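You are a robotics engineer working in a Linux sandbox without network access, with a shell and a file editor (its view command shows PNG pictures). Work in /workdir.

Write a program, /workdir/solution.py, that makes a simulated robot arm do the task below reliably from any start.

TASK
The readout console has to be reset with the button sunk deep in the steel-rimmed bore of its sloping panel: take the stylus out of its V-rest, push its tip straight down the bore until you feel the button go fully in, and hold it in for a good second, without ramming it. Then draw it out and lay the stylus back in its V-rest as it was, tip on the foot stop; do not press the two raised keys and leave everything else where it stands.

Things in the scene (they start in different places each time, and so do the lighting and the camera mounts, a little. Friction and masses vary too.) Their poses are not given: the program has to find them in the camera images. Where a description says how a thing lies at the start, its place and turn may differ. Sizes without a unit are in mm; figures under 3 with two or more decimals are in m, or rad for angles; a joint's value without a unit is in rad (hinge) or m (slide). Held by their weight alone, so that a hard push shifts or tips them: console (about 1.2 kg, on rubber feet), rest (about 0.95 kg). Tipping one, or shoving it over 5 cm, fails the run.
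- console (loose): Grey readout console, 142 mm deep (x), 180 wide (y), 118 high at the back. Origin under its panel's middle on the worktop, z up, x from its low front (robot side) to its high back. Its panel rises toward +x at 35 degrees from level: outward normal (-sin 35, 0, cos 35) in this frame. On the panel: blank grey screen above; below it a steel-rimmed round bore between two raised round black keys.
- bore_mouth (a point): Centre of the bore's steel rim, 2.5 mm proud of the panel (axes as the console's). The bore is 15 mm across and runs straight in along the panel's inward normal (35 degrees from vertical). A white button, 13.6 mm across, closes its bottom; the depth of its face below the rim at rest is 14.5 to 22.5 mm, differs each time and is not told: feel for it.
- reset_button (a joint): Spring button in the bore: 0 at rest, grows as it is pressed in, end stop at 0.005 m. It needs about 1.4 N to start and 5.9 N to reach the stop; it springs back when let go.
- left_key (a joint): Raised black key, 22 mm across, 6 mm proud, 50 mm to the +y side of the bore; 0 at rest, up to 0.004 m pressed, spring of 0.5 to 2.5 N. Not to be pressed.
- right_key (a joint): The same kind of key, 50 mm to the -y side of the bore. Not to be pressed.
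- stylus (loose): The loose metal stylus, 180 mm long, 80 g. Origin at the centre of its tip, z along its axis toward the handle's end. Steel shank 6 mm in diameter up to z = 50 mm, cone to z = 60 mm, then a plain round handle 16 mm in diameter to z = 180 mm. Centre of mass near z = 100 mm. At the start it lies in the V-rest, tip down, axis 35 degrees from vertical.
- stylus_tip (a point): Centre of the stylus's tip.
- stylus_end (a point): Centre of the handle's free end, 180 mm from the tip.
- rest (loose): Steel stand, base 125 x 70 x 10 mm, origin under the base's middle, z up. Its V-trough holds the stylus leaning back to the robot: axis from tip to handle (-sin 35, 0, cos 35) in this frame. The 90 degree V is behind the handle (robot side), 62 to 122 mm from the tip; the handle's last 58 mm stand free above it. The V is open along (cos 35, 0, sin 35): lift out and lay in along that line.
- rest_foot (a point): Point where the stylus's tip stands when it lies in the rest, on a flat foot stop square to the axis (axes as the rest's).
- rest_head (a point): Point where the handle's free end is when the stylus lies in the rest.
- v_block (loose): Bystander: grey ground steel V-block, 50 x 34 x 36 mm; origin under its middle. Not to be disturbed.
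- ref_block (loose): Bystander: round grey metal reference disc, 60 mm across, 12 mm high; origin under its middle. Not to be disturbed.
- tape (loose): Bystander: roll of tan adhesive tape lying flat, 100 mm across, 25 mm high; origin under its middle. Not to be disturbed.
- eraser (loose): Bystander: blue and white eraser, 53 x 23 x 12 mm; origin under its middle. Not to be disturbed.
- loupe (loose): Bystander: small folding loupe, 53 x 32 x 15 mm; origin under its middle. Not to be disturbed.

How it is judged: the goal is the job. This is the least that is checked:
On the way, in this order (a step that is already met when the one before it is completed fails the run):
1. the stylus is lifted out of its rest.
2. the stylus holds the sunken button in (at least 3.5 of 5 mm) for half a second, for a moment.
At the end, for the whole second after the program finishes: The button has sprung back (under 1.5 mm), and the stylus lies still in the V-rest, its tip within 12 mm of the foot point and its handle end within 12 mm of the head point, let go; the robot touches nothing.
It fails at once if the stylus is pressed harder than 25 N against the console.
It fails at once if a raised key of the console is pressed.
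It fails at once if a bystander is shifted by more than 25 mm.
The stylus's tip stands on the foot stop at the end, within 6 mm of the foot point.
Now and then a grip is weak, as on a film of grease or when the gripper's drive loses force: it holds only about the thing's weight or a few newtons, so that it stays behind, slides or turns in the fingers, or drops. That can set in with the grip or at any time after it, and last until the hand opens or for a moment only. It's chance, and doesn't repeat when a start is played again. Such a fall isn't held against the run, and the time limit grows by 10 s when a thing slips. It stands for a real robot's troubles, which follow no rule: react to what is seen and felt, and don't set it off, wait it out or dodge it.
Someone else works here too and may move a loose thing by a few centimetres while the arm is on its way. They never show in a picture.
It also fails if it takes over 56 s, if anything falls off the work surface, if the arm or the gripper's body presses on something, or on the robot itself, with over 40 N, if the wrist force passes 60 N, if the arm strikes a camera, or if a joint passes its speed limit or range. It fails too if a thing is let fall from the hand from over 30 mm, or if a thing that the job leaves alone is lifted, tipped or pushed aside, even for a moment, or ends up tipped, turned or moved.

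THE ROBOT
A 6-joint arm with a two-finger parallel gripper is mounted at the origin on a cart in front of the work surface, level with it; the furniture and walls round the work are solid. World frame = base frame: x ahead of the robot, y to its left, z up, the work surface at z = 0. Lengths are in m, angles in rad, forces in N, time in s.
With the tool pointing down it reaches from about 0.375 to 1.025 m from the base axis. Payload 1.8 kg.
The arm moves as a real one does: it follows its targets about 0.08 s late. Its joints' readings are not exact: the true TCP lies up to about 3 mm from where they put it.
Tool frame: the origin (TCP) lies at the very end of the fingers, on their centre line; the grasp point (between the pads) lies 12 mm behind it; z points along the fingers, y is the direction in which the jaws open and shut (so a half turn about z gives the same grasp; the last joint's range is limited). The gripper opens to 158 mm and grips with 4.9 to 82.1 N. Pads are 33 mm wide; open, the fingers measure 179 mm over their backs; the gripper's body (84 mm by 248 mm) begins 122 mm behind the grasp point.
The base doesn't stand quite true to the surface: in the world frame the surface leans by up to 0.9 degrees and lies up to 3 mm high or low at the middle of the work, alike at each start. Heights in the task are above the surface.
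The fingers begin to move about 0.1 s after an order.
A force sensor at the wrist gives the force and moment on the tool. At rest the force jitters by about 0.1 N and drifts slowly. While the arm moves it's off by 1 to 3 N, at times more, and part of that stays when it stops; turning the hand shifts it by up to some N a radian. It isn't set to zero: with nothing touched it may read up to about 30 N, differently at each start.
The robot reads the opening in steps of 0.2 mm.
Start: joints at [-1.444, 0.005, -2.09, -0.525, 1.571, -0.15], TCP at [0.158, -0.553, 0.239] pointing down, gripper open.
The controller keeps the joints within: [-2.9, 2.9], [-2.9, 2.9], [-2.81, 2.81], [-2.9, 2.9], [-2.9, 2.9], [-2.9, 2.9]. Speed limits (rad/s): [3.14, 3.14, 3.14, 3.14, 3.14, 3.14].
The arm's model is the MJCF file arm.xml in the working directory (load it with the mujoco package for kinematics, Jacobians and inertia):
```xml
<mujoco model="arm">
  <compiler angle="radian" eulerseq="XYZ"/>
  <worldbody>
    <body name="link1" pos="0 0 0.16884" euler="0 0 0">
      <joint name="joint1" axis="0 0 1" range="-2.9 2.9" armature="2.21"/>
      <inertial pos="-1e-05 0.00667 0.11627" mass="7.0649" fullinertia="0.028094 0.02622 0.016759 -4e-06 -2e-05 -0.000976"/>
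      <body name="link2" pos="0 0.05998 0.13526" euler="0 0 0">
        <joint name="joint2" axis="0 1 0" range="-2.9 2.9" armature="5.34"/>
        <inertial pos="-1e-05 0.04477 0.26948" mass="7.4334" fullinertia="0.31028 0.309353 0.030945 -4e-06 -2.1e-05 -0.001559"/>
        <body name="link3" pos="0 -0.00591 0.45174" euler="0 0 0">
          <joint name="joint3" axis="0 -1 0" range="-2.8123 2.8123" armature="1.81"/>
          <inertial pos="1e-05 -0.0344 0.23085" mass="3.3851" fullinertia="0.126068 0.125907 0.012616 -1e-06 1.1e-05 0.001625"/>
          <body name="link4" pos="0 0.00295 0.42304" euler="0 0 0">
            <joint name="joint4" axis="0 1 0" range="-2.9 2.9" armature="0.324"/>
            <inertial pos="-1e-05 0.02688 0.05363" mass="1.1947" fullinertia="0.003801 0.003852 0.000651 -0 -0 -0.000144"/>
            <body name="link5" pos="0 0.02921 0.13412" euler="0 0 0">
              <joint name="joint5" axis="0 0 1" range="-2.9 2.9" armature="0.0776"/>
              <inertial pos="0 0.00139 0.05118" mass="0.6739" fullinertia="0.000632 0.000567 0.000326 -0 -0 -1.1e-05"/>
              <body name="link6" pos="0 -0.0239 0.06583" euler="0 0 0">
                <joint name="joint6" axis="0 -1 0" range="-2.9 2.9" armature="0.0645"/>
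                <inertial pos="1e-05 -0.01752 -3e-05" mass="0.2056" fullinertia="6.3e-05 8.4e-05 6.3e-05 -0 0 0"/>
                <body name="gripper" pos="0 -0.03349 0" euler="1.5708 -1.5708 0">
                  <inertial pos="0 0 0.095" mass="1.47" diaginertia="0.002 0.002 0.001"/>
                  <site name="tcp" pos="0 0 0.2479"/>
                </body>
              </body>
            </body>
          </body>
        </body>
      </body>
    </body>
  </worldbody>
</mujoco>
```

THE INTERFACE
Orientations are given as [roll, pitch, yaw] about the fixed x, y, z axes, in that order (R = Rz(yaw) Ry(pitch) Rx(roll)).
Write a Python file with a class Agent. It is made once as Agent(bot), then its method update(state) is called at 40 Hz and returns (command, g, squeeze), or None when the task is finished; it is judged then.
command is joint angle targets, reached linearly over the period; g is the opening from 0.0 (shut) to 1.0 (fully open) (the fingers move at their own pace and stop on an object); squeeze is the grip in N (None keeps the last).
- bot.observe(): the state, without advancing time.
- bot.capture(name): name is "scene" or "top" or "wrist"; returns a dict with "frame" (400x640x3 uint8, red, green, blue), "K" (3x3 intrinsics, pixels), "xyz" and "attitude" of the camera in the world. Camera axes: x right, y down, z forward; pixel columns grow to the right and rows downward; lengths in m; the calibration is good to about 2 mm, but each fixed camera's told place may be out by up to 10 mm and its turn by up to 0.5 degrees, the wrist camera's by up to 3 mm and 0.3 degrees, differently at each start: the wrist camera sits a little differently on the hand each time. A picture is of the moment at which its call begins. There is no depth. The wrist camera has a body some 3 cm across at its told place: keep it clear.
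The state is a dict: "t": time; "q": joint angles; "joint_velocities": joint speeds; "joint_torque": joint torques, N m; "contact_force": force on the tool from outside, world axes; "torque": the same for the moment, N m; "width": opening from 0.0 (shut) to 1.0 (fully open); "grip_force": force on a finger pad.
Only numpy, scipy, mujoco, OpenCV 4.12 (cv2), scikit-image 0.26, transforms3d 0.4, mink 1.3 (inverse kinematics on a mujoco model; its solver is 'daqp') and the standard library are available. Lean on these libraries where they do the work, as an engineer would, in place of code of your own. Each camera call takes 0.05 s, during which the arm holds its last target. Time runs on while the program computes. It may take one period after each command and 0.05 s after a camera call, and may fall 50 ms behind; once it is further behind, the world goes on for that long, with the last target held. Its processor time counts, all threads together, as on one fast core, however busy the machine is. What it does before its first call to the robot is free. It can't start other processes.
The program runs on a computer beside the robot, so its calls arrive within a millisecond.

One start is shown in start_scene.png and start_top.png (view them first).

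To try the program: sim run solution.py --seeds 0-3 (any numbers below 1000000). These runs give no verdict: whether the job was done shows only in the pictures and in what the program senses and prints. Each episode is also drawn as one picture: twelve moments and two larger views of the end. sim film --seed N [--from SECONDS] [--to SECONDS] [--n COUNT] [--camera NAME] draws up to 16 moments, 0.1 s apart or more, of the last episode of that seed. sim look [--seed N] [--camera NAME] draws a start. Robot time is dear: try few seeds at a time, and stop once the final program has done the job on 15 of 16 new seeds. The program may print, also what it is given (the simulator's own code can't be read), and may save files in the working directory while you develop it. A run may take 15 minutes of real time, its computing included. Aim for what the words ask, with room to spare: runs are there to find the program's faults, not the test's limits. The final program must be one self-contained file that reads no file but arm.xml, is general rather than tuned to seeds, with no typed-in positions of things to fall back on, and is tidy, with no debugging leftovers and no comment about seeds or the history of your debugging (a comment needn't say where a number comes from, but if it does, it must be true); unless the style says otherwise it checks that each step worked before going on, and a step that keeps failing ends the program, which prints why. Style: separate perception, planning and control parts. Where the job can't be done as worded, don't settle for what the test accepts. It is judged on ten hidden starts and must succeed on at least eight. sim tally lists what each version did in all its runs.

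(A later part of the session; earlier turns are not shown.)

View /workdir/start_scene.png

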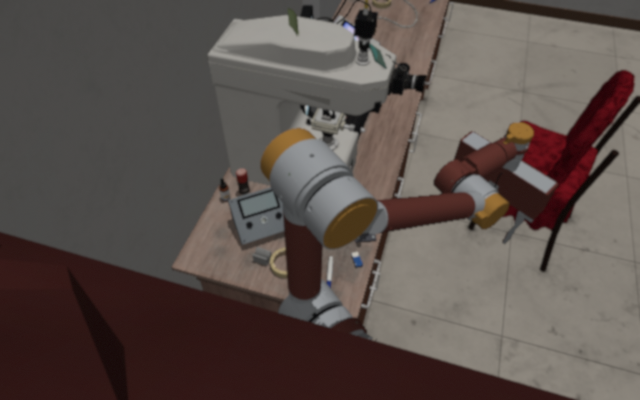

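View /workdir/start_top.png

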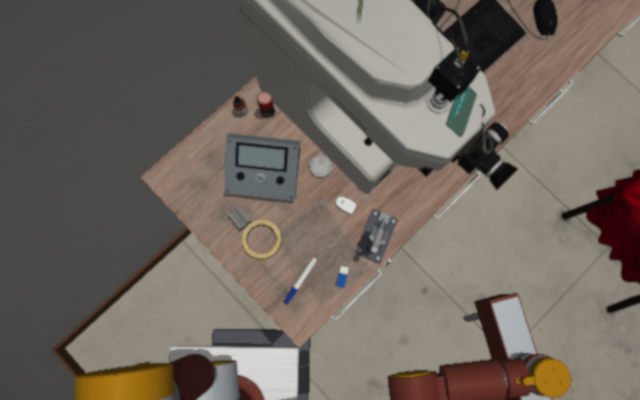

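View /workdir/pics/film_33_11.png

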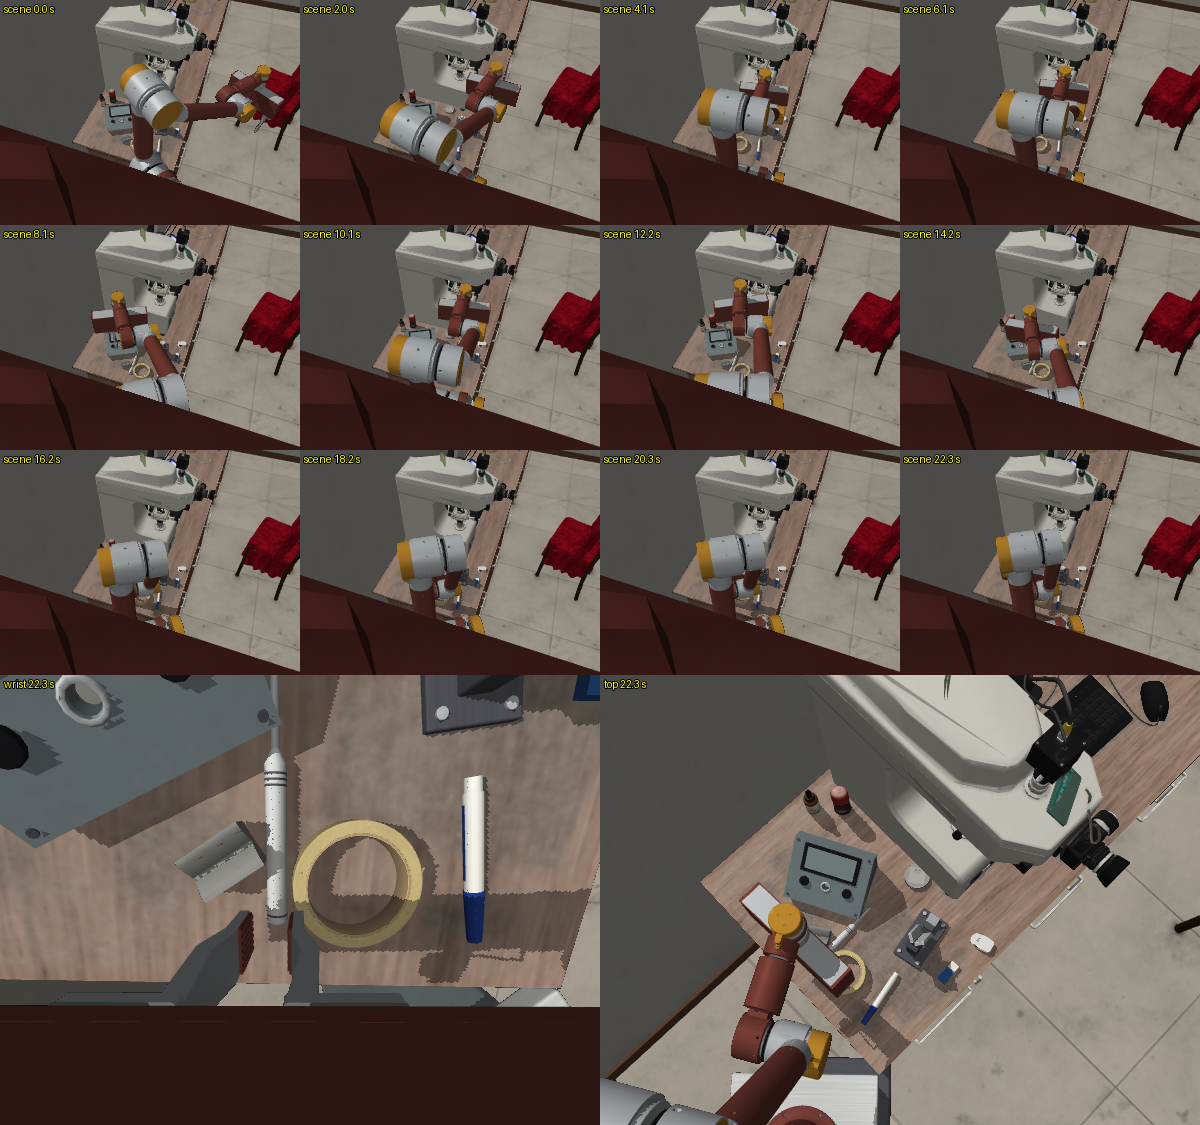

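```bash
cd /workdir; sed -n 355,715p solution.py; awk 'length>120' solution.py
```

```text
        centre, starts = places.mean(axis=0), []
        for yaw in spaced(66 * DEG, 6 * DEG):
            T = pose(centre, yaw * Z)
            starts += picture.search(model, [T], apply(inv(T), places), blur=1.0, stride=4)
        starts = picture.search(model, starts, grid(spaced(4 * MM, 2 * MM), spaced(4 * MM, 2 * MM)), 5, blur=1.0)
        fit = best(picture.fit(model, T, (20 * MM, 20 * MM, FIXED, FIXED, FIXED, 10 * DEG)) for T in starts)
        return fit.pose if np.mean(list(fit.support.values())) > 0.5 else None

    def locate(self, picture, model, guess, least):
        """A standing thing at or near `guess` whose parts have at `least` the given support; or None."""
        def good(fit):
            upright = fit.pose[2, 2] > np.cos(2.5 * DEG)
            return upright and all(fit.support[part] > share for part, share in least.items())

        fit = picture.fit(model, guess, self.STANDING)
        if not good(fit) or distance(fit.pose, guess) > 2 * MM:
            poses = [guess @ pose(rotvec=turn * Z) for turn in spaced(28 * DEG, 4 * DEG)]
            shifts = grid(spaced(80 * MM, 3 * MM), spaced(80 * MM, 3 * MM))
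            starts = picture.search(model, poses, shifts, 3, blur=1.5, stride=3)
            fit = best([fit, *(picture.fit(model, T, self.STANDING) for T in starts)])
            fit = picture.fit(model, fit.pose, self.STANDING)
        return fit.pose if good(fit) else None

    def console(self, picture, guess):
        return self.locate(picture, console_model, guess, {"bezel": 0.8, "keys": 0.6})

    def rest(self, picture, guess):
        return self.locate(picture, rest_model, guess, {"base": 0.58, "screws": 0.4})

    @staticmethod
    def loaded_rest(picture, rest):
        """The poses of the rest and of the stylus in it, which may lie askew; None if it is not there."""
        edge = pose(122 * MM * Z)
        poses = [rest @ SEAT @ edge @ pose(rotvec=-tilt * Y) @ inv(edge) for tilt in np.arange(-3, 8) * DEG]
        starts = picture.search(stylus_model, poses, grid([0], spaced(2 * MM, MM), np.arange(-1, 12) * MM), 2)
        spread = (0.2 * MM, MM, 2 * MM, 0.3 * DEG, DEG, FIXED)
        stylus = best(picture.fit(stylus_model, T, spread, edge) for T in starts)
        both = picture.fit(loaded_rest_model, rest, (3 * MM, 3 * MM, 3 * MM, 0.7 * DEG, 0.7 * DEG, DEG))
        if marks_seen(both, 1.5):
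            return both.pose, both.pose @ SEAT
        return (rest, stylus.pose) if marks_seen(stylus, 1.15) else None

    @staticmethod
    def held_stylus(picture, hand, guess):
        """The stylus's pose between the pads; None if it dangles so steeply that its marks are hidden."""
        def refine(T):
            pivot = pose(apply(inv(T), apply(hand, GRASP_POINT))[2] * Z)
            return picture.fit(stylus_model, T, (0.2 * MM, 0.5 * MM, 5 * MM, 0.3 * DEG, 3 * DEG, FIXED), pivot=pivot)

        poses = [hand @ grip_pose(angle, GRIP_REACH) for angle in np.arange(8, 92, 2) * DEG]
        shifts = grid(spaced(6 * MM, 3 * MM), [0], np.arange(-48, 45) * MM)
        unmoved = refine(hand @ guess)
        moved = best(map(refine, picture.search(stylus_model, poses, shifts, 4)))
        if marks_seen(unmoved, 1.3) and unmoved.score > moved.score - 0.04:
            return inv(hand) @ unmoved.pose
        return inv(hand) @ moved.pose if marks_seen(moved, 1.4) else None

    @staticmethod
    def marks_shift(picture, hand, grip, other):
        """How many pixels apart, along the stylus, two grips put its dark band or its groove."""
        marks = np.outer((72, 174.5), Z) * MM
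        first, second = (picture.project(apply(hand @ centred(T), marks)) for T in (grip, other))
        return np.abs(first - second)[:, 1].max()

    @staticmethod
    def spot_fallen_stylus(picture, centre):
        """Rough pose of the stylus lying on the worktop round `centre`; or None."""
        poses = [lying_pose(centre, yaw) for yaw in spaced(np.pi, 3 * DEG)]
        shifts = grid([0], spaced(0.26, 3 * MM), spaced(0.26, 10 * MM))
        starts = picture.search(fallen_stylus_model, poses, shifts, 12, blur=1.2, stride=3)
        shifts = grid([0], spaced(2 * MM, MM), spaced(40 * MM, MM))
        starts = picture.search(fallen_stylus_model, starts, shifts, 4, blur=0.8)
        spread = (FIXED, 5 * MM, 5 * MM, 3 * DEG, FIXED, FIXED)
        fit = best(picture.fit(fallen_stylus_model, T, spread) for T in starts)
        return fit.pose if min(fit.support["handle"], fit.support["shank"]) > 0.5 else None

    @staticmethod
    def fallen_stylus(picture, other, rough):
        """The fallen stylus, which may lie on top of something, from two pictures; or None."""
        middle = pose(STYLUS_LENGTH / 2 * Z)
        poses = [rough @ middle @ pose(rotvec=(turn, rise, 0)) @ inv(middle)
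                 for turn in spaced(6 * DEG, 2 * DEG) for rise in spaced(12 * DEG, 4 * DEG)]
        shifts = grid(np.arange(0, 33, 4) * MM, spaced(16 * MM, 2 * MM), spaced(21 * MM, 3 * MM))
        starts = picture.search(fallen_stylus_model, poses, shifts, 4, [other], blur=0.8)
        spread = (5 * MM, 5 * MM, 5 * MM, 3 * DEG, 3 * DEG, FIXED)
        fit = best(picture.fit(fallen_stylus_model, T, spread, middle, [other]) for T in starts)
        return fit.pose if min(fit.support["handle"], fit.support["shank"]) > 0.55 else None


# ============================================================================ planning

NOMINAL_GRIP = grip_pose(SLOPE, GRIP_REACH)     # taken with the hand pointing straight down
DANGLING_GRIP = grip_pose(-8 * DEG, 150 * MM)   # midway among the grips that hide the stylus's marks
PINCH_POINT = np.array([10.5, 0, -6]) * MM      # the pads' front corner, on which a stylus can swing
PINCH_REACH = STYLUS_LENGTH - 6 * MM
PINCH_GRIP = pose(PINCH_POINT - GRASP_POINT) @ grip_pose(SLOPE, PINCH_REACH)
WRIST_OFFSET = 0.17                             # the hand's yaw lags its bearing by about this at mid range
WRIST_RANGE = 2.7


def swung_into_line(grip):
    """The grip after the stylus has turned about the grasp point to the rest's slope."""
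    return pose(GRASP_POINT, (SLOPE - grip_angle(grip)) * Y) @ pose(-GRASP_POINT) @ grip


def upright_hand(position, yaw):
    return pose(position, yaw * Z) @ pose(rotvec=np.pi * X)


def hand_yaw(hand):
    return heading(hand @ pose(rotvec=np.pi * X))


def wrist_turn(yaw, bearing):
    """The turn from `bearing` to `yaw`, taken the way round that the last joint's range allows."""
    turn = (yaw - bearing + WRIST_OFFSET + np.pi) % (2 * np.pi) - np.pi
    return np.clip(turn, -WRIST_RANGE, WRIST_RANGE) - WRIST_OFFSET


def hand_at_rest(rest, grip, out=0.0, up=0.0):
    """Hand pose that has the stylus `out` of the V and its tip `up` from the foot stop."""
    return rest @ SEAT @ pose((out, 0, up)) @ inv(grip)


def hand_at_bore(console, grip, gap):
    """Hand pose that has the stylus on the bore's axis, its tip `gap` outside the mouth."""
    return console @ MOUTH @ pose(gap * Z) @ inv(grip)


def hand_over_rest(rest):
    """Hand pose clear above the handle, from which the wrist camera sees the whole rest."""
    return shifted(hand_at_rest(rest, NOMINAL_GRIP), 65 * MM * Z - 10 * MM * rest[:3, 0])


def hand_beside_rest(rest, grip):
    """Hand pose that has the stylus lifted wholly clear of the rest."""
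    return hand_at_rest(rest, grip, 28 * MM, 50 * MM)


def hand_drawn_back(hand, grip, length):
    """Hand pose that has drawn the stylus back along its own axis."""
    return hand @ grip @ pose(length * Z) @ inv(grip)


def hand_before_trough(rest, grip, height):
    """Hand pose, tilted as needed, that has a dangling stylus's tip `height` above the front of the V."""
    tilt = max(0.0, 12 * DEG - grip_angle(grip))
    reach = np.linalg.norm(grip[:3, 3] - GRASP_POINT)
    return rest @ pose((0, 0, 93 * MM + reach + height), -tilt * Y) @ pose(rotvec=np.pi * X) @ pose(-GRASP_POINT)


def hand_between(rest, console):
    """Upright hand high over the open worktop between the rest and the console."""
    x, y, _ = (hand_over_rest(rest) + hand_at_bore(console, NOMINAL_GRIP, 60 * MM))[:3, 3] / 2
    radius = max(np.hypot(x, y), 0.42)
    bearing = np.arctan2(y, x)
    return upright_hand((radius * np.cos(bearing), radius * np.sin(bearing), 0.25), bearing)


def hand_at_fallen(stylus):
    """Hand pose that pinches a lying stylus's end; it faces the tip and leans out if the base is near."""
    end = apply(stylus, PINCH_REACH * Z)
    bearing, radius = np.arctan2(end[1], end[0]), np.hypot(end[0], end[1])
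    lean = np.interp(radius, (0.28, 0.42), (25 * DEG, 0))
    yaw = wrist_turn(heading(stylus), bearing)
    return pose(end, bearing * Z) @ pose(rotvec=lean * Y) @ upright_hand((0, 0, 0), yaw) @ pose(-PINCH_POINT)


def turn_on_the_spot(hand, other):
    """Poses that turn the upright, outward facing `hand` to the yaw of `other`, within the wrist's range."""
    turn = wrist_turn(hand_yaw(other), hand_yaw(hand))
    return [hand @ pose(rotvec=-share * turn * Z) for share in (0.5, 1.0)]


def raising_arc(hand, stylus):
    """Hand poses that raise the pinched end about the tip to the rest's slope, and end upright."""
    tip, end = stylus[:3, 3], apply(hand, PINCH_POINT)
    back = unit((end - tip) * (1, 1, 0))
    upright = upright_hand((0, 0, 0), hand_yaw(hand))
    turns = Slerp((0, 1), Rotation.from_matrix([hand[:3, :3], upright[:3, :3]]))
    first = np.arcsin((end - tip)[2] / PINCH_REACH)
    poses = []
    for share in np.linspace(0.2, 1, 5):
        rise = first + share * (np.pi / 2 - SLOPE - first)
        place = tip + PINCH_REACH * (np.cos(rise) * back + np.sin(rise) * Z)
        poses.append(pose(place, turns(share ** 2).as_rotvec()) @ pose(-PINCH_POINT))
    return poses


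def path(poses, duration):
    """Hand poses, one each period, on a smooth curve through `poses` that starts and ends at rest."""
    points = np.array([T[:3, 3] for T in poses])
    turns = Rotation.from_matrix([T[:3, :3] for T in poses])
    legs = np.linalg.norm(np.diff(points, axis=0), axis=1) + 0.1 * (turns[:-1].inv() * turns[1:]).magnitude()
    knots = np.r_[0, np.cumsum(np.sqrt(legs + 1e-6))]
    u = np.linspace(0, 1, int(np.ceil(duration / DT)) + 1)[1:]
    s = knots[-1] * np.minimum(10 * u ** 3 - 15 * u ** 4 + 6 * u ** 5, 1)
    curve = CubicSpline(knots, points, bc_type="natural")
    return [pose(p, r) for p, r in zip(curve(s), Slerp(knots, turns)(s).as_rotvec())]


class Kinematics:
    def __init__(self):
        model = mujoco.MjModel.from_xml_path("arm.xml")
        self.configuration = mink.Configuration(model)
        self.task = mink.FrameTask("tcp", "site", position_cost=1.0, orientation_cost=0.3)
        self.limits = [mink.ConfigurationLimit(model, min_distance_from_limits=0.03)]

    def forward(self, q):
        self.configuration.update(q)
        return self.configuration.get_transform_frame_to_world("tcp", "site").as_matrix()

    def inverse(self, T, q):
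        """Joint angles for hand pose T, near q."""
        self.configuration.update(q)
        self.task.set_target(mink.SE3.from_matrix(T))
        for _ in range(3):
            speed = mink.solve_ik(self.configuration, [self.task], DT, "daqp", 1e-6, limits=self.limits)
            self.configuration.integrate_inplace(speed, DT)
        return self.configuration.q


# ============================================================================ control

class Arm:
    """Motions as generators that yield once each control period."""

    MAX_JOINT_STEP = 2.4 * DT
    BUMP = 14.0                 # a change of force that no free motion causes
    COMPLIANCE = 2 * MM         # sideways speed for each newton while feeling

    def __init__(self, kinematics, state):
        self.kinematics, self.state = kinematics, state
        self.q = state["q"].copy()
        self.target = kinematics.forward(self.q)
        self.opening, self.squeeze = MAX_OPENING, None
        self.zero = state["contact_force"].copy()

    def command(self):
        return self.q, self.opening / MAX_OPENING, self.squeeze

    def hand(self):
        return self.kinematics.forward(self.state["q"])

    def width(self):
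        return self.state["width"] * MAX_OPENING

    def force(self):
        return self.state["contact_force"] - self.zero

    def aim(self, T):
        q = self.kinematics.inverse(T, self.q)
        if np.abs(q - self.q).max() > self.MAX_JOINT_STEP or distance(self.kinematics.forward(q), T) > 3 * MM:
            raise Failure("a hand pose is out of the arm's reach")
        self.q, self.target = q, T

    def wait(self, seconds):
        for _ in range(round(seconds / DT)):
            yield

    def mean_force(self, seconds=0.15):
        readings = []
        for _ in self.wait(seconds):
            yield
            readings.append(self.force())
        return np.mean(readings, axis=0)

    def tare(self):
        self.zero = self.zero + (yield from self.mean_force())

    def move(self, *poses, pace=1.0, settle=0.2, limit=BUMP):
        """Move through `poses`; a `pace` under 1 is slower. Stops at a force of `limit`."""
        poses = [self.target, *poses]
        length = sum(distance(A, B) + 0.2 * Rotation.from_matrix((inv(A) @ B)[:3, :3]).magnitude()
                     for A, B in zip(poses, poses[1:]))
        limit += np.linalg.norm(self.force())
        for T in path(poses, (0.3 + 2.5 * np.sqrt(length)) / pace):
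            if np.linalg.norm(self.force()) > limit:
                raise Failure("the hand bumped into something")
            self.aim(T)
            yield
        yield from self.wait(settle)

    def settle(self):
        """Wait, not for long, until the hand has caught up with its target."""
        for _ in self.wait(0.6):
            if distance(self.hand(), self.target) < 0.7 * MM:
                return
            yield

    def feel(self, direction, travel, speed, limit):
        """Creep along `direction`, giving way sideways, until it resists with `limit`; True if it did."""
        force = self.force()
        for _ in self.wait(travel / speed):
            force = (force + self.force()) / 2
            if -force @ direction > limit:
                return True
            sideways = force - (force @ direction) * direction
            give = sideways * max(0.0, 1 - 0.5 / max(np.linalg.norm(sideways), 1e-6)) * self.COMPLIANCE
            self.aim(shifted(self.target, (direction * speed + np.clip(give, -5 * MM, 5 * MM)) * DT))
            yield
        return False

    def set_fingers(self, opening, squeeze=None):
        """Order an opening and wait until the fingers stand still."""
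        self.opening, self.squeeze = opening, squeeze
        yield from self.wait(0.25)
        for _ in range(20):
            width = self.width()
            yield from self.wait(0.075)
            if abs(self.width() - width) < 0.5 * MM:
                return


# ============================================================================ the job

class Slip(Exception):
    """The fingers do not hold the stylus as they took it."""


class Agent:
    TRIES = 4
    SQUEEZE = 40.0
    LIGHT_SQUEEZE = 4.9         # lets the stylus turn between the pads
    OPEN = 70 * MM
    PRESS_FORCE = 8.5           # safely over the 5.9 N that takes the button to its stop
    HOLD_FORCE = 7.0
    HOLD_TIME = 1.4
    LAST_RESEAT = 54.0          # the latest time at which to take the stylus again just to lay it straighter

    def __init__(self, bot):
        kinematics = Kinematics()
        self.eyes = Eyes(bot, kinematics)
        self.arm = Arm(kinematics, bot.observe())
        self.console = self.rest = None
        self.stylus = None          # as last seen in the rest
        self.grip = None            # the stylus in the tool frame, while it is held
        self.seen_grip = None       # the same as the wrist camera sees it, to tell a slip by
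        self.pressed = False
        self.steps = self.job()

    def update(self, state):
        self.arm.state = state
        try:
            next(self.steps)
        except StopIteration:
            return None
        except Failure as reason:
            self.say(f"giving up: {reason}")
            return None
        return self.arm.command()

    def say(self, text):
        print(f"{self.arm.state['t']:5.1f} s  {text}")

    def job(self):
        self.survey()
        for _ in range(3 * self.TRIES):
            try:
                if self.grip is not None:
                    yield from self.lay_back()
                    self.say(f"held {push:.1f} N, {depth / MM:.1f} mm deep, {(depth - touch) / MM:.1f} mm past first touch")
```

```bash
cd /workdir; python - <<'E'
s=open('solution.py').read()
s=s.replace("settle=0.2, limit=BUMP):","settle=0.2):").replace("is slower. Stops at a force of `limit`.","is slower. A bump ends the job.").replace("limit += np.linalg.norm(self.force())","limit = np.linalg.norm(self.force()) + self.BUMP")
s=s.replace('''                    self.say(f"held {push:.1f} N, {depth / MM:.1f} mm deep, {(depth - touch) / MM:.1f} mm past first touch")
                    return depth - touch > 4 * MM''','''                    stroke = depth - touch
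                    self.say(f"held {push:.1f} N for {held:.1f} s, {stroke / MM:.1f} mm past first touch")
                    return stroke > 4 * MM''')
open('solution.py','w').write(s)
E
grep -n "limit=" solution.py; sim run solution.py --seeds 100-107
```

```text
seed 100: ran (27.27 s, 1.52 s of it while the program computed)
  peaks (forces smoothed over 0.04 s; joint_speed as a share of its limit): {'wrist_N': 10.39, 'joint_speed': 0.38}
  printed:
      5.7 s  stylus taken
     16.1 s  held 11.2 N for 1.4 s, 5.6 mm past first touch
     24.7 s  stylus laid back
     25.9 s  done: the stylus lies in its rest
seed 101: ran (46.69 s, 3.07 s of it while the program computed)
  peaks (forces smoothed over 0.04 s; joint_speed as a share of its limit): {'wrist_N': 10.16, 'joint_speed': 0.24}
  printed:
      6.1 s  stylus taken
      8.2 s  slip: the stylus has moved in the fingers
     16.5 s  slip: the stylus has not settled into the V
     22.1 s  stylus laid back
     26.2 s  stylus taken
     35.7 s  held 10.9 N for 1.4 s, 5.5 mm past first touch
     44.1 s  stylus laid back
     45.3 s  done: the stylus lies in its rest
seed 102: ran (29.17 s, 1.82 s of it while the program computed)
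  peaks (forces smoothed over 0.04 s; joint_speed as a share of its limit): {'wrist_N': 11.42, 'joint_speed': 0.28}; upsets: ['console was moved 26 mm at 8.4 s']
  printed:
      5.9 s  stylus taken
     18.0 s  held 11.8 N for 1.4 s, 5.5 mm past first touch
     26.6 s  stylus laid back
     27.8 s  done: the stylus lies in its rest
seed 103: ran (27.65 s, 1.7 s of it while the program computed)
  peaks (forces smoothed over 0.04 s; joint_speed as a share of its limit): {'wrist_N': 11.17, 'joint_speed': 0.26}; upsets: ['console was moved 18 mm at 7.4 s']
  printed:
      5.9 s  stylus taken
     16.2 s  held 11.5 N for 1.4 s, 5.5 mm past first touch
     25.1 s  stylus laid back
     26.3 s  done: the stylus lies in its rest
seed 104: ran (27.68 s, 1.66 s of it while the program computed)
  peaks (forces smoothed over 0.04 s; joint_speed as a share of its limit): {'wrist_N': 10.23, 'joint_speed': 0.29}
  printed:
      5.8 s  stylus taken
     16.5 s  held 11.0 N for 1.4 s, 5.7 mm past first touch
     25.1 s  stylus laid back
     26.3 s  done: the stylus lies in its rest
seed 105: ran (30.94 s, 2.09 s of it while the program computed)
  peaks (forces smoothed over 0.04 s; joint_speed as a share of its limit): {'wrist_N': 10.99, 'joint_speed': 0.36}; upsets: ['console was moved 29 mm at 10.2 s']
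  printed:
      5.9 s  stylus taken
     10.6 s  the console has been moved
     19.5 s  held 11.3 N for 1.4 s, 5.3 mm past first touch
     28.4 s  stylus laid back
     29.6 s  done: the stylus lies in its rest
seed 106: ran (26.4 s, 1.5 s of it while the program computed)
  peaks (forces smoothed over 0.04 s; joint_speed as a share of its limit): {'wrist_N': 10.01, 'joint_speed': 0.31}
  printed:
      5.9 s  stylus taken
     15.3 s  held 10.8 N for 1.4 s, 5.6 mm past first touch
     23.9 s  stylus laid back
     25.1 s  done: the stylus lies in its rest
seed 107: ran (27.42 s, 1.57 s of it while the program computed)
  peaks (forces smoothed over 0.04 s; joint_speed as a share of its limit): {'wrist_N': 11.1, 'joint_speed': 0.36}
  printed:
      6.1 s  stylus taken
     16.2 s  held 11.5 N for 1.4 s, 5.6 mm past first touch
     24.9 s  stylus laid back
     26.1 s  done: the stylus lies in its rest
seed 100 drawn, picture: /workdir/pics/film_41_100.png
seed 101 drawn, picture: /workdir/pics/film_41_101.png
seed 102 drawn, picture: /workdir/pics/film_41_102.png
seed 103 drawn, picture: /workdir/pics/film_41_103.png
seed 104 drawn, picture: /workdir/pics/film_41_104.png
seed 105 drawn, picture: /workdir/pics/film_41_105.png
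seed 106 drawn, picture: /workdir/pics/film_41_106.png
seed 107 drawn, picture: /workdir/pics/film_41_107.png
8 run
```

```bash
cd /workdir; sim film --seed 101 --from 6 --to 23 --n 16 --camera wrist; sim run solution.py --seeds 108-115; sim tally solution.py | tail -3; ls pics | grep part
```

```text
picture: /workdir/pics/part_1_101.png
seed 108: ran (42.77 s, 2.19 s of it while the program computed)
  peaks (forces smoothed over 0.04 s; joint_speed as a share of its limit): {'wrist_N': 10.77, 'joint_speed': 0.34}; upsets: ['console was moved 27 mm at 8.2 s']
  printed:
      5.6 s  stylus taken
      9.1 s  slip: the grip has lost its force
      9.1 s  slip: the stylus has moved in the fingers
     17.7 s  stylus laid back
     21.6 s  stylus taken
     31.2 s  held 11.3 N for 1.4 s, 5.3 mm past first touch
     40.1 s  stylus laid back
     41.4 s  done: the stylus lies in its rest
seed 109: ran (27.22 s, 1.32 s of it while the program computed)
  peaks (forces smoothed over 0.04 s; joint_speed as a share of its limit): {'wrist_N': 9.96, 'joint_speed': 0.3}
  printed:
      5.8 s  stylus taken
     16.1 s  held 10.6 N for 1.4 s, 5.7 mm past first touch
     24.7 s  stylus laid back
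     25.9 s  done: the stylus lies in its rest
seed 110: ran (26.92 s, 1.38 s of it while the program computed)
  peaks (forces smoothed over 0.04 s; joint_speed as a share of its limit): {'wrist_N': 9.85, 'joint_speed': 0.25}
  printed:
      5.9 s  stylus taken
     15.9 s  held 10.6 N for 1.4 s, 5.6 mm past first touch
     24.4 s  stylus laid back
     25.6 s  done: the stylus lies in its rest
seed 111: ran (27.25 s, 1.3 s of it while the program computed)
  peaks (forces smoothed over 0.04 s; joint_speed as a share of its limit): {'wrist_N': 10.65, 'joint_speed': 0.28}
  printed:
      5.6 s  stylus taken
     15.7 s  held 10.8 N for 1.4 s, 5.5 mm past first touch
     24.7 s  stylus laid back
     25.9 s  done: the stylus lies in its rest
seed 112: ran (28.1 s, 1.62 s of it while the program computed)
  peaks (forces smoothed over 0.04 s; joint_speed as a share of its limit): {'wrist_N': 10.83, 'joint_speed': 0.33}
  printed:
      6.0 s  stylus taken
     16.2 s  held 11.2 N for 1.4 s, 5.6 mm past first touch
     25.6 s  stylus laid back
     26.8 s  done: the stylus lies in its rest
seed 113: ran (26.97 s, 1.29 s of it while the program computed)
  peaks (forces smoothed over 0.04 s; joint_speed as a share of its limit): {'wrist_N': 10.56, 'joint_speed': 0.27}
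  printed:
      5.7 s  stylus taken
     15.1 s  held 11.1 N for 1.4 s, 5.6 mm past first touch
     24.4 s  stylus laid back
     25.6 s  done: the stylus lies in its rest
seed 114: ran (26.52 s, 1.3 s of it while the program computed)
  peaks (forces smoothed over 0.04 s; joint_speed as a share of its limit): {'wrist_N': 10.29, 'joint_speed': 0.21}
  printed:
      5.5 s  stylus taken
     15.3 s  held 10.6 N for 1.4 s, 5.5 mm past first touch
     24.0 s  stylus laid back
     25.2 s  done: the stylus lies in its rest
seed 115: ran (27.65 s, 1.5 s of it while the program computed)
  peaks (forces smoothed over 0.04 s; joint_speed as a share of its limit): {'wrist_N': 10.63, 'joint_speed': 0.26}
  printed:
      5.8 s  stylus taken
     16.2 s  held 11.3 N for 1.4 s, 5.6 mm past first touch
     25.1 s  stylus laid back
     26.3 s  done: the stylus lies in its rest
seed 108 drawn, picture: /workdir/pics/film_49_108.png
seed 109 drawn, picture: /workdir/pics/film_49_109.png
seed 110 drawn, picture: /workdir/pics/film_49_110.png
seed 111 drawn, picture: /workdir/pics/film_49_111.png
seed 112 drawn, picture: /workdir/pics/film_49_112.png
seed 113 drawn, picture: /workdir/pics/film_49_113.png
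seed 114 drawn, picture: /workdir/pics/film_49_114.png
seed 115 drawn, picture: /workdir/pics/film_49_115.png
8 run
version 14, dbg.py: 1 runs, on seeds 10; peak wrist force 11 N, highest fall 0 mm, largest shift of a thing to be left alone 0 mm
version 15, dbg.py: 1 runs, on seeds 11; peak wrist force 10 N, highest fall 70 mm, largest shift of a thing to be left alone 20 mm
version 16, solution.py as it stands: 16 runs, on seeds 100-115; peak wrist force 11 N, highest fall 0 mm, largest shift of a thing to be left alone 0 mm
part_0_7.png
part_1_101.png
```

```bash
cd /workdir; python -c "
import cv2,numpy as np,glob
ims=[cv2.resize(cv2.imread(glob.glob(f'pics/film_*_{s}.png')[0])[770:970,210:370],None,fx=1.5,fy=1.5) for s in range(100,116)]
cv2.imwrite('m.png',np.vstack([np.hstack(ims[:8]),np.hstack(ims[8:])]))"; sim tally | cut -c1-200
```

View /workdir/m.png

View /workdir/pics/part_1_101.png

```text
versions 1-4: 8 runs
version 5, dbg.py: 8 runs, on seeds 5-12; peak wrist force 14 N, highest fall 0 mm, largest shift of a thing to be left alone 0 mm
version 6, dbg.py: 4 runs, on seeds 13-16; peak wrist force 11 N, highest fall 0 mm, largest shift of a thing to be left alone 0 mm
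version 7, dbg.py: 1 runs, on seeds 7; peak wrist force 11 N, highest fall 0 mm, largest shift of a thing to be left alone 0 mm
version 8, dbg.py: 1 runs, on seeds 7; peak wrist force 4 N, highest fall 60 mm, largest shift of a thing to be left alone 0 mm
version 9, dbg.py: 1 runs, on seeds 7; peak wrist force 3 N, highest fall 8 mm, largest shift of a thing to be left alone 0 mm
version 10, dbg.py: 2 runs, on seeds 7-8; peak wrist force 12 N, highest fall 0 mm, largest shift of a thing to be left alone 0 mm
version 11, dbg.py: 2 runs, on seeds 6-7; peak wrist force 4 N, highest fall 92 mm, largest shift of a thing to be left alone 6 mm
version 12, dbg.py: 2 runs, on seeds 6-7; peak wrist force 34 N, highest fall 92 mm, largest shift of a thing to be left alone 13 mm
version 13, dbg.py: 2 runs, on seeds 6-7; peak wrist force 11 N, highest fall 81 mm, largest shift of a thing to be left alone 5 mm
version 14, dbg.py: 1 runs, on seeds 10; peak wrist force 11 N, highest fall 0 mm, largest shift of a thing to be left alone 0 mm
version 15, dbg.py: 1 runs, on seeds 11; peak wrist force 10 N, highest fall 70 mm, largest shift of a thing to be left alone 20 mm
version 16, solution.py as it stands: 16 runs, on seeds 100-115; peak wrist force 11 N, highest fall 0 mm, largest shift of a thing to be left alone 0 mm
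```

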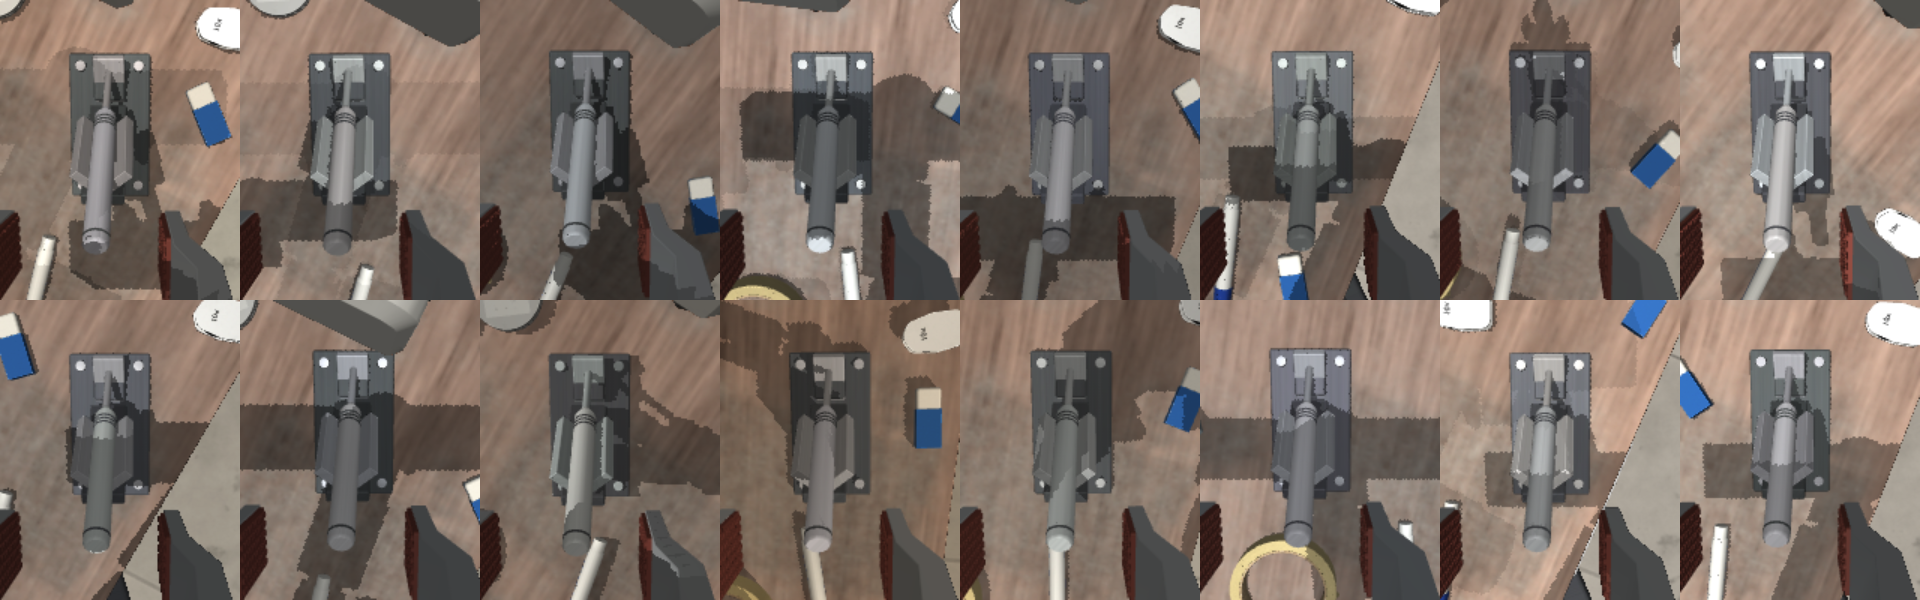

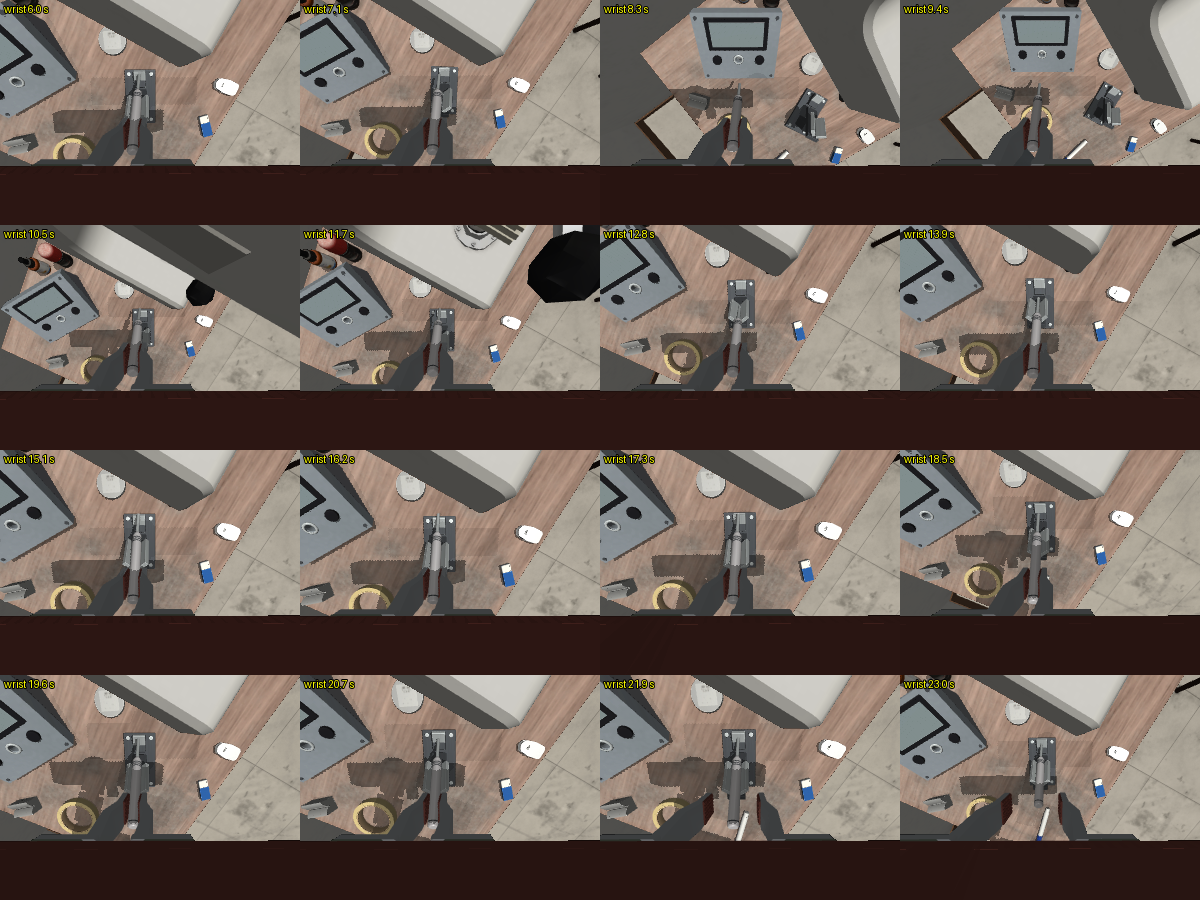

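```bash
cd /workdir; mkdir -p /tmp/scratch; mv d ba.py c.py cal*.py dbg.py ed.py h?.py mkdbg.py off.py p?.py t?.py m.png m2.png /tmp/scratch/; rm -rf __pycache__; ls; sim tally solution.py | tail -1
```

```text
arm.xml
pics
solution.py
start_scene.png
start_top.png
version 16, solution.py as it stands: 16 runs, on seeds 100-115; peak wrist force 11 N, highest fall 0 mm, largest shift of a thing to be left alone 0 mm
```

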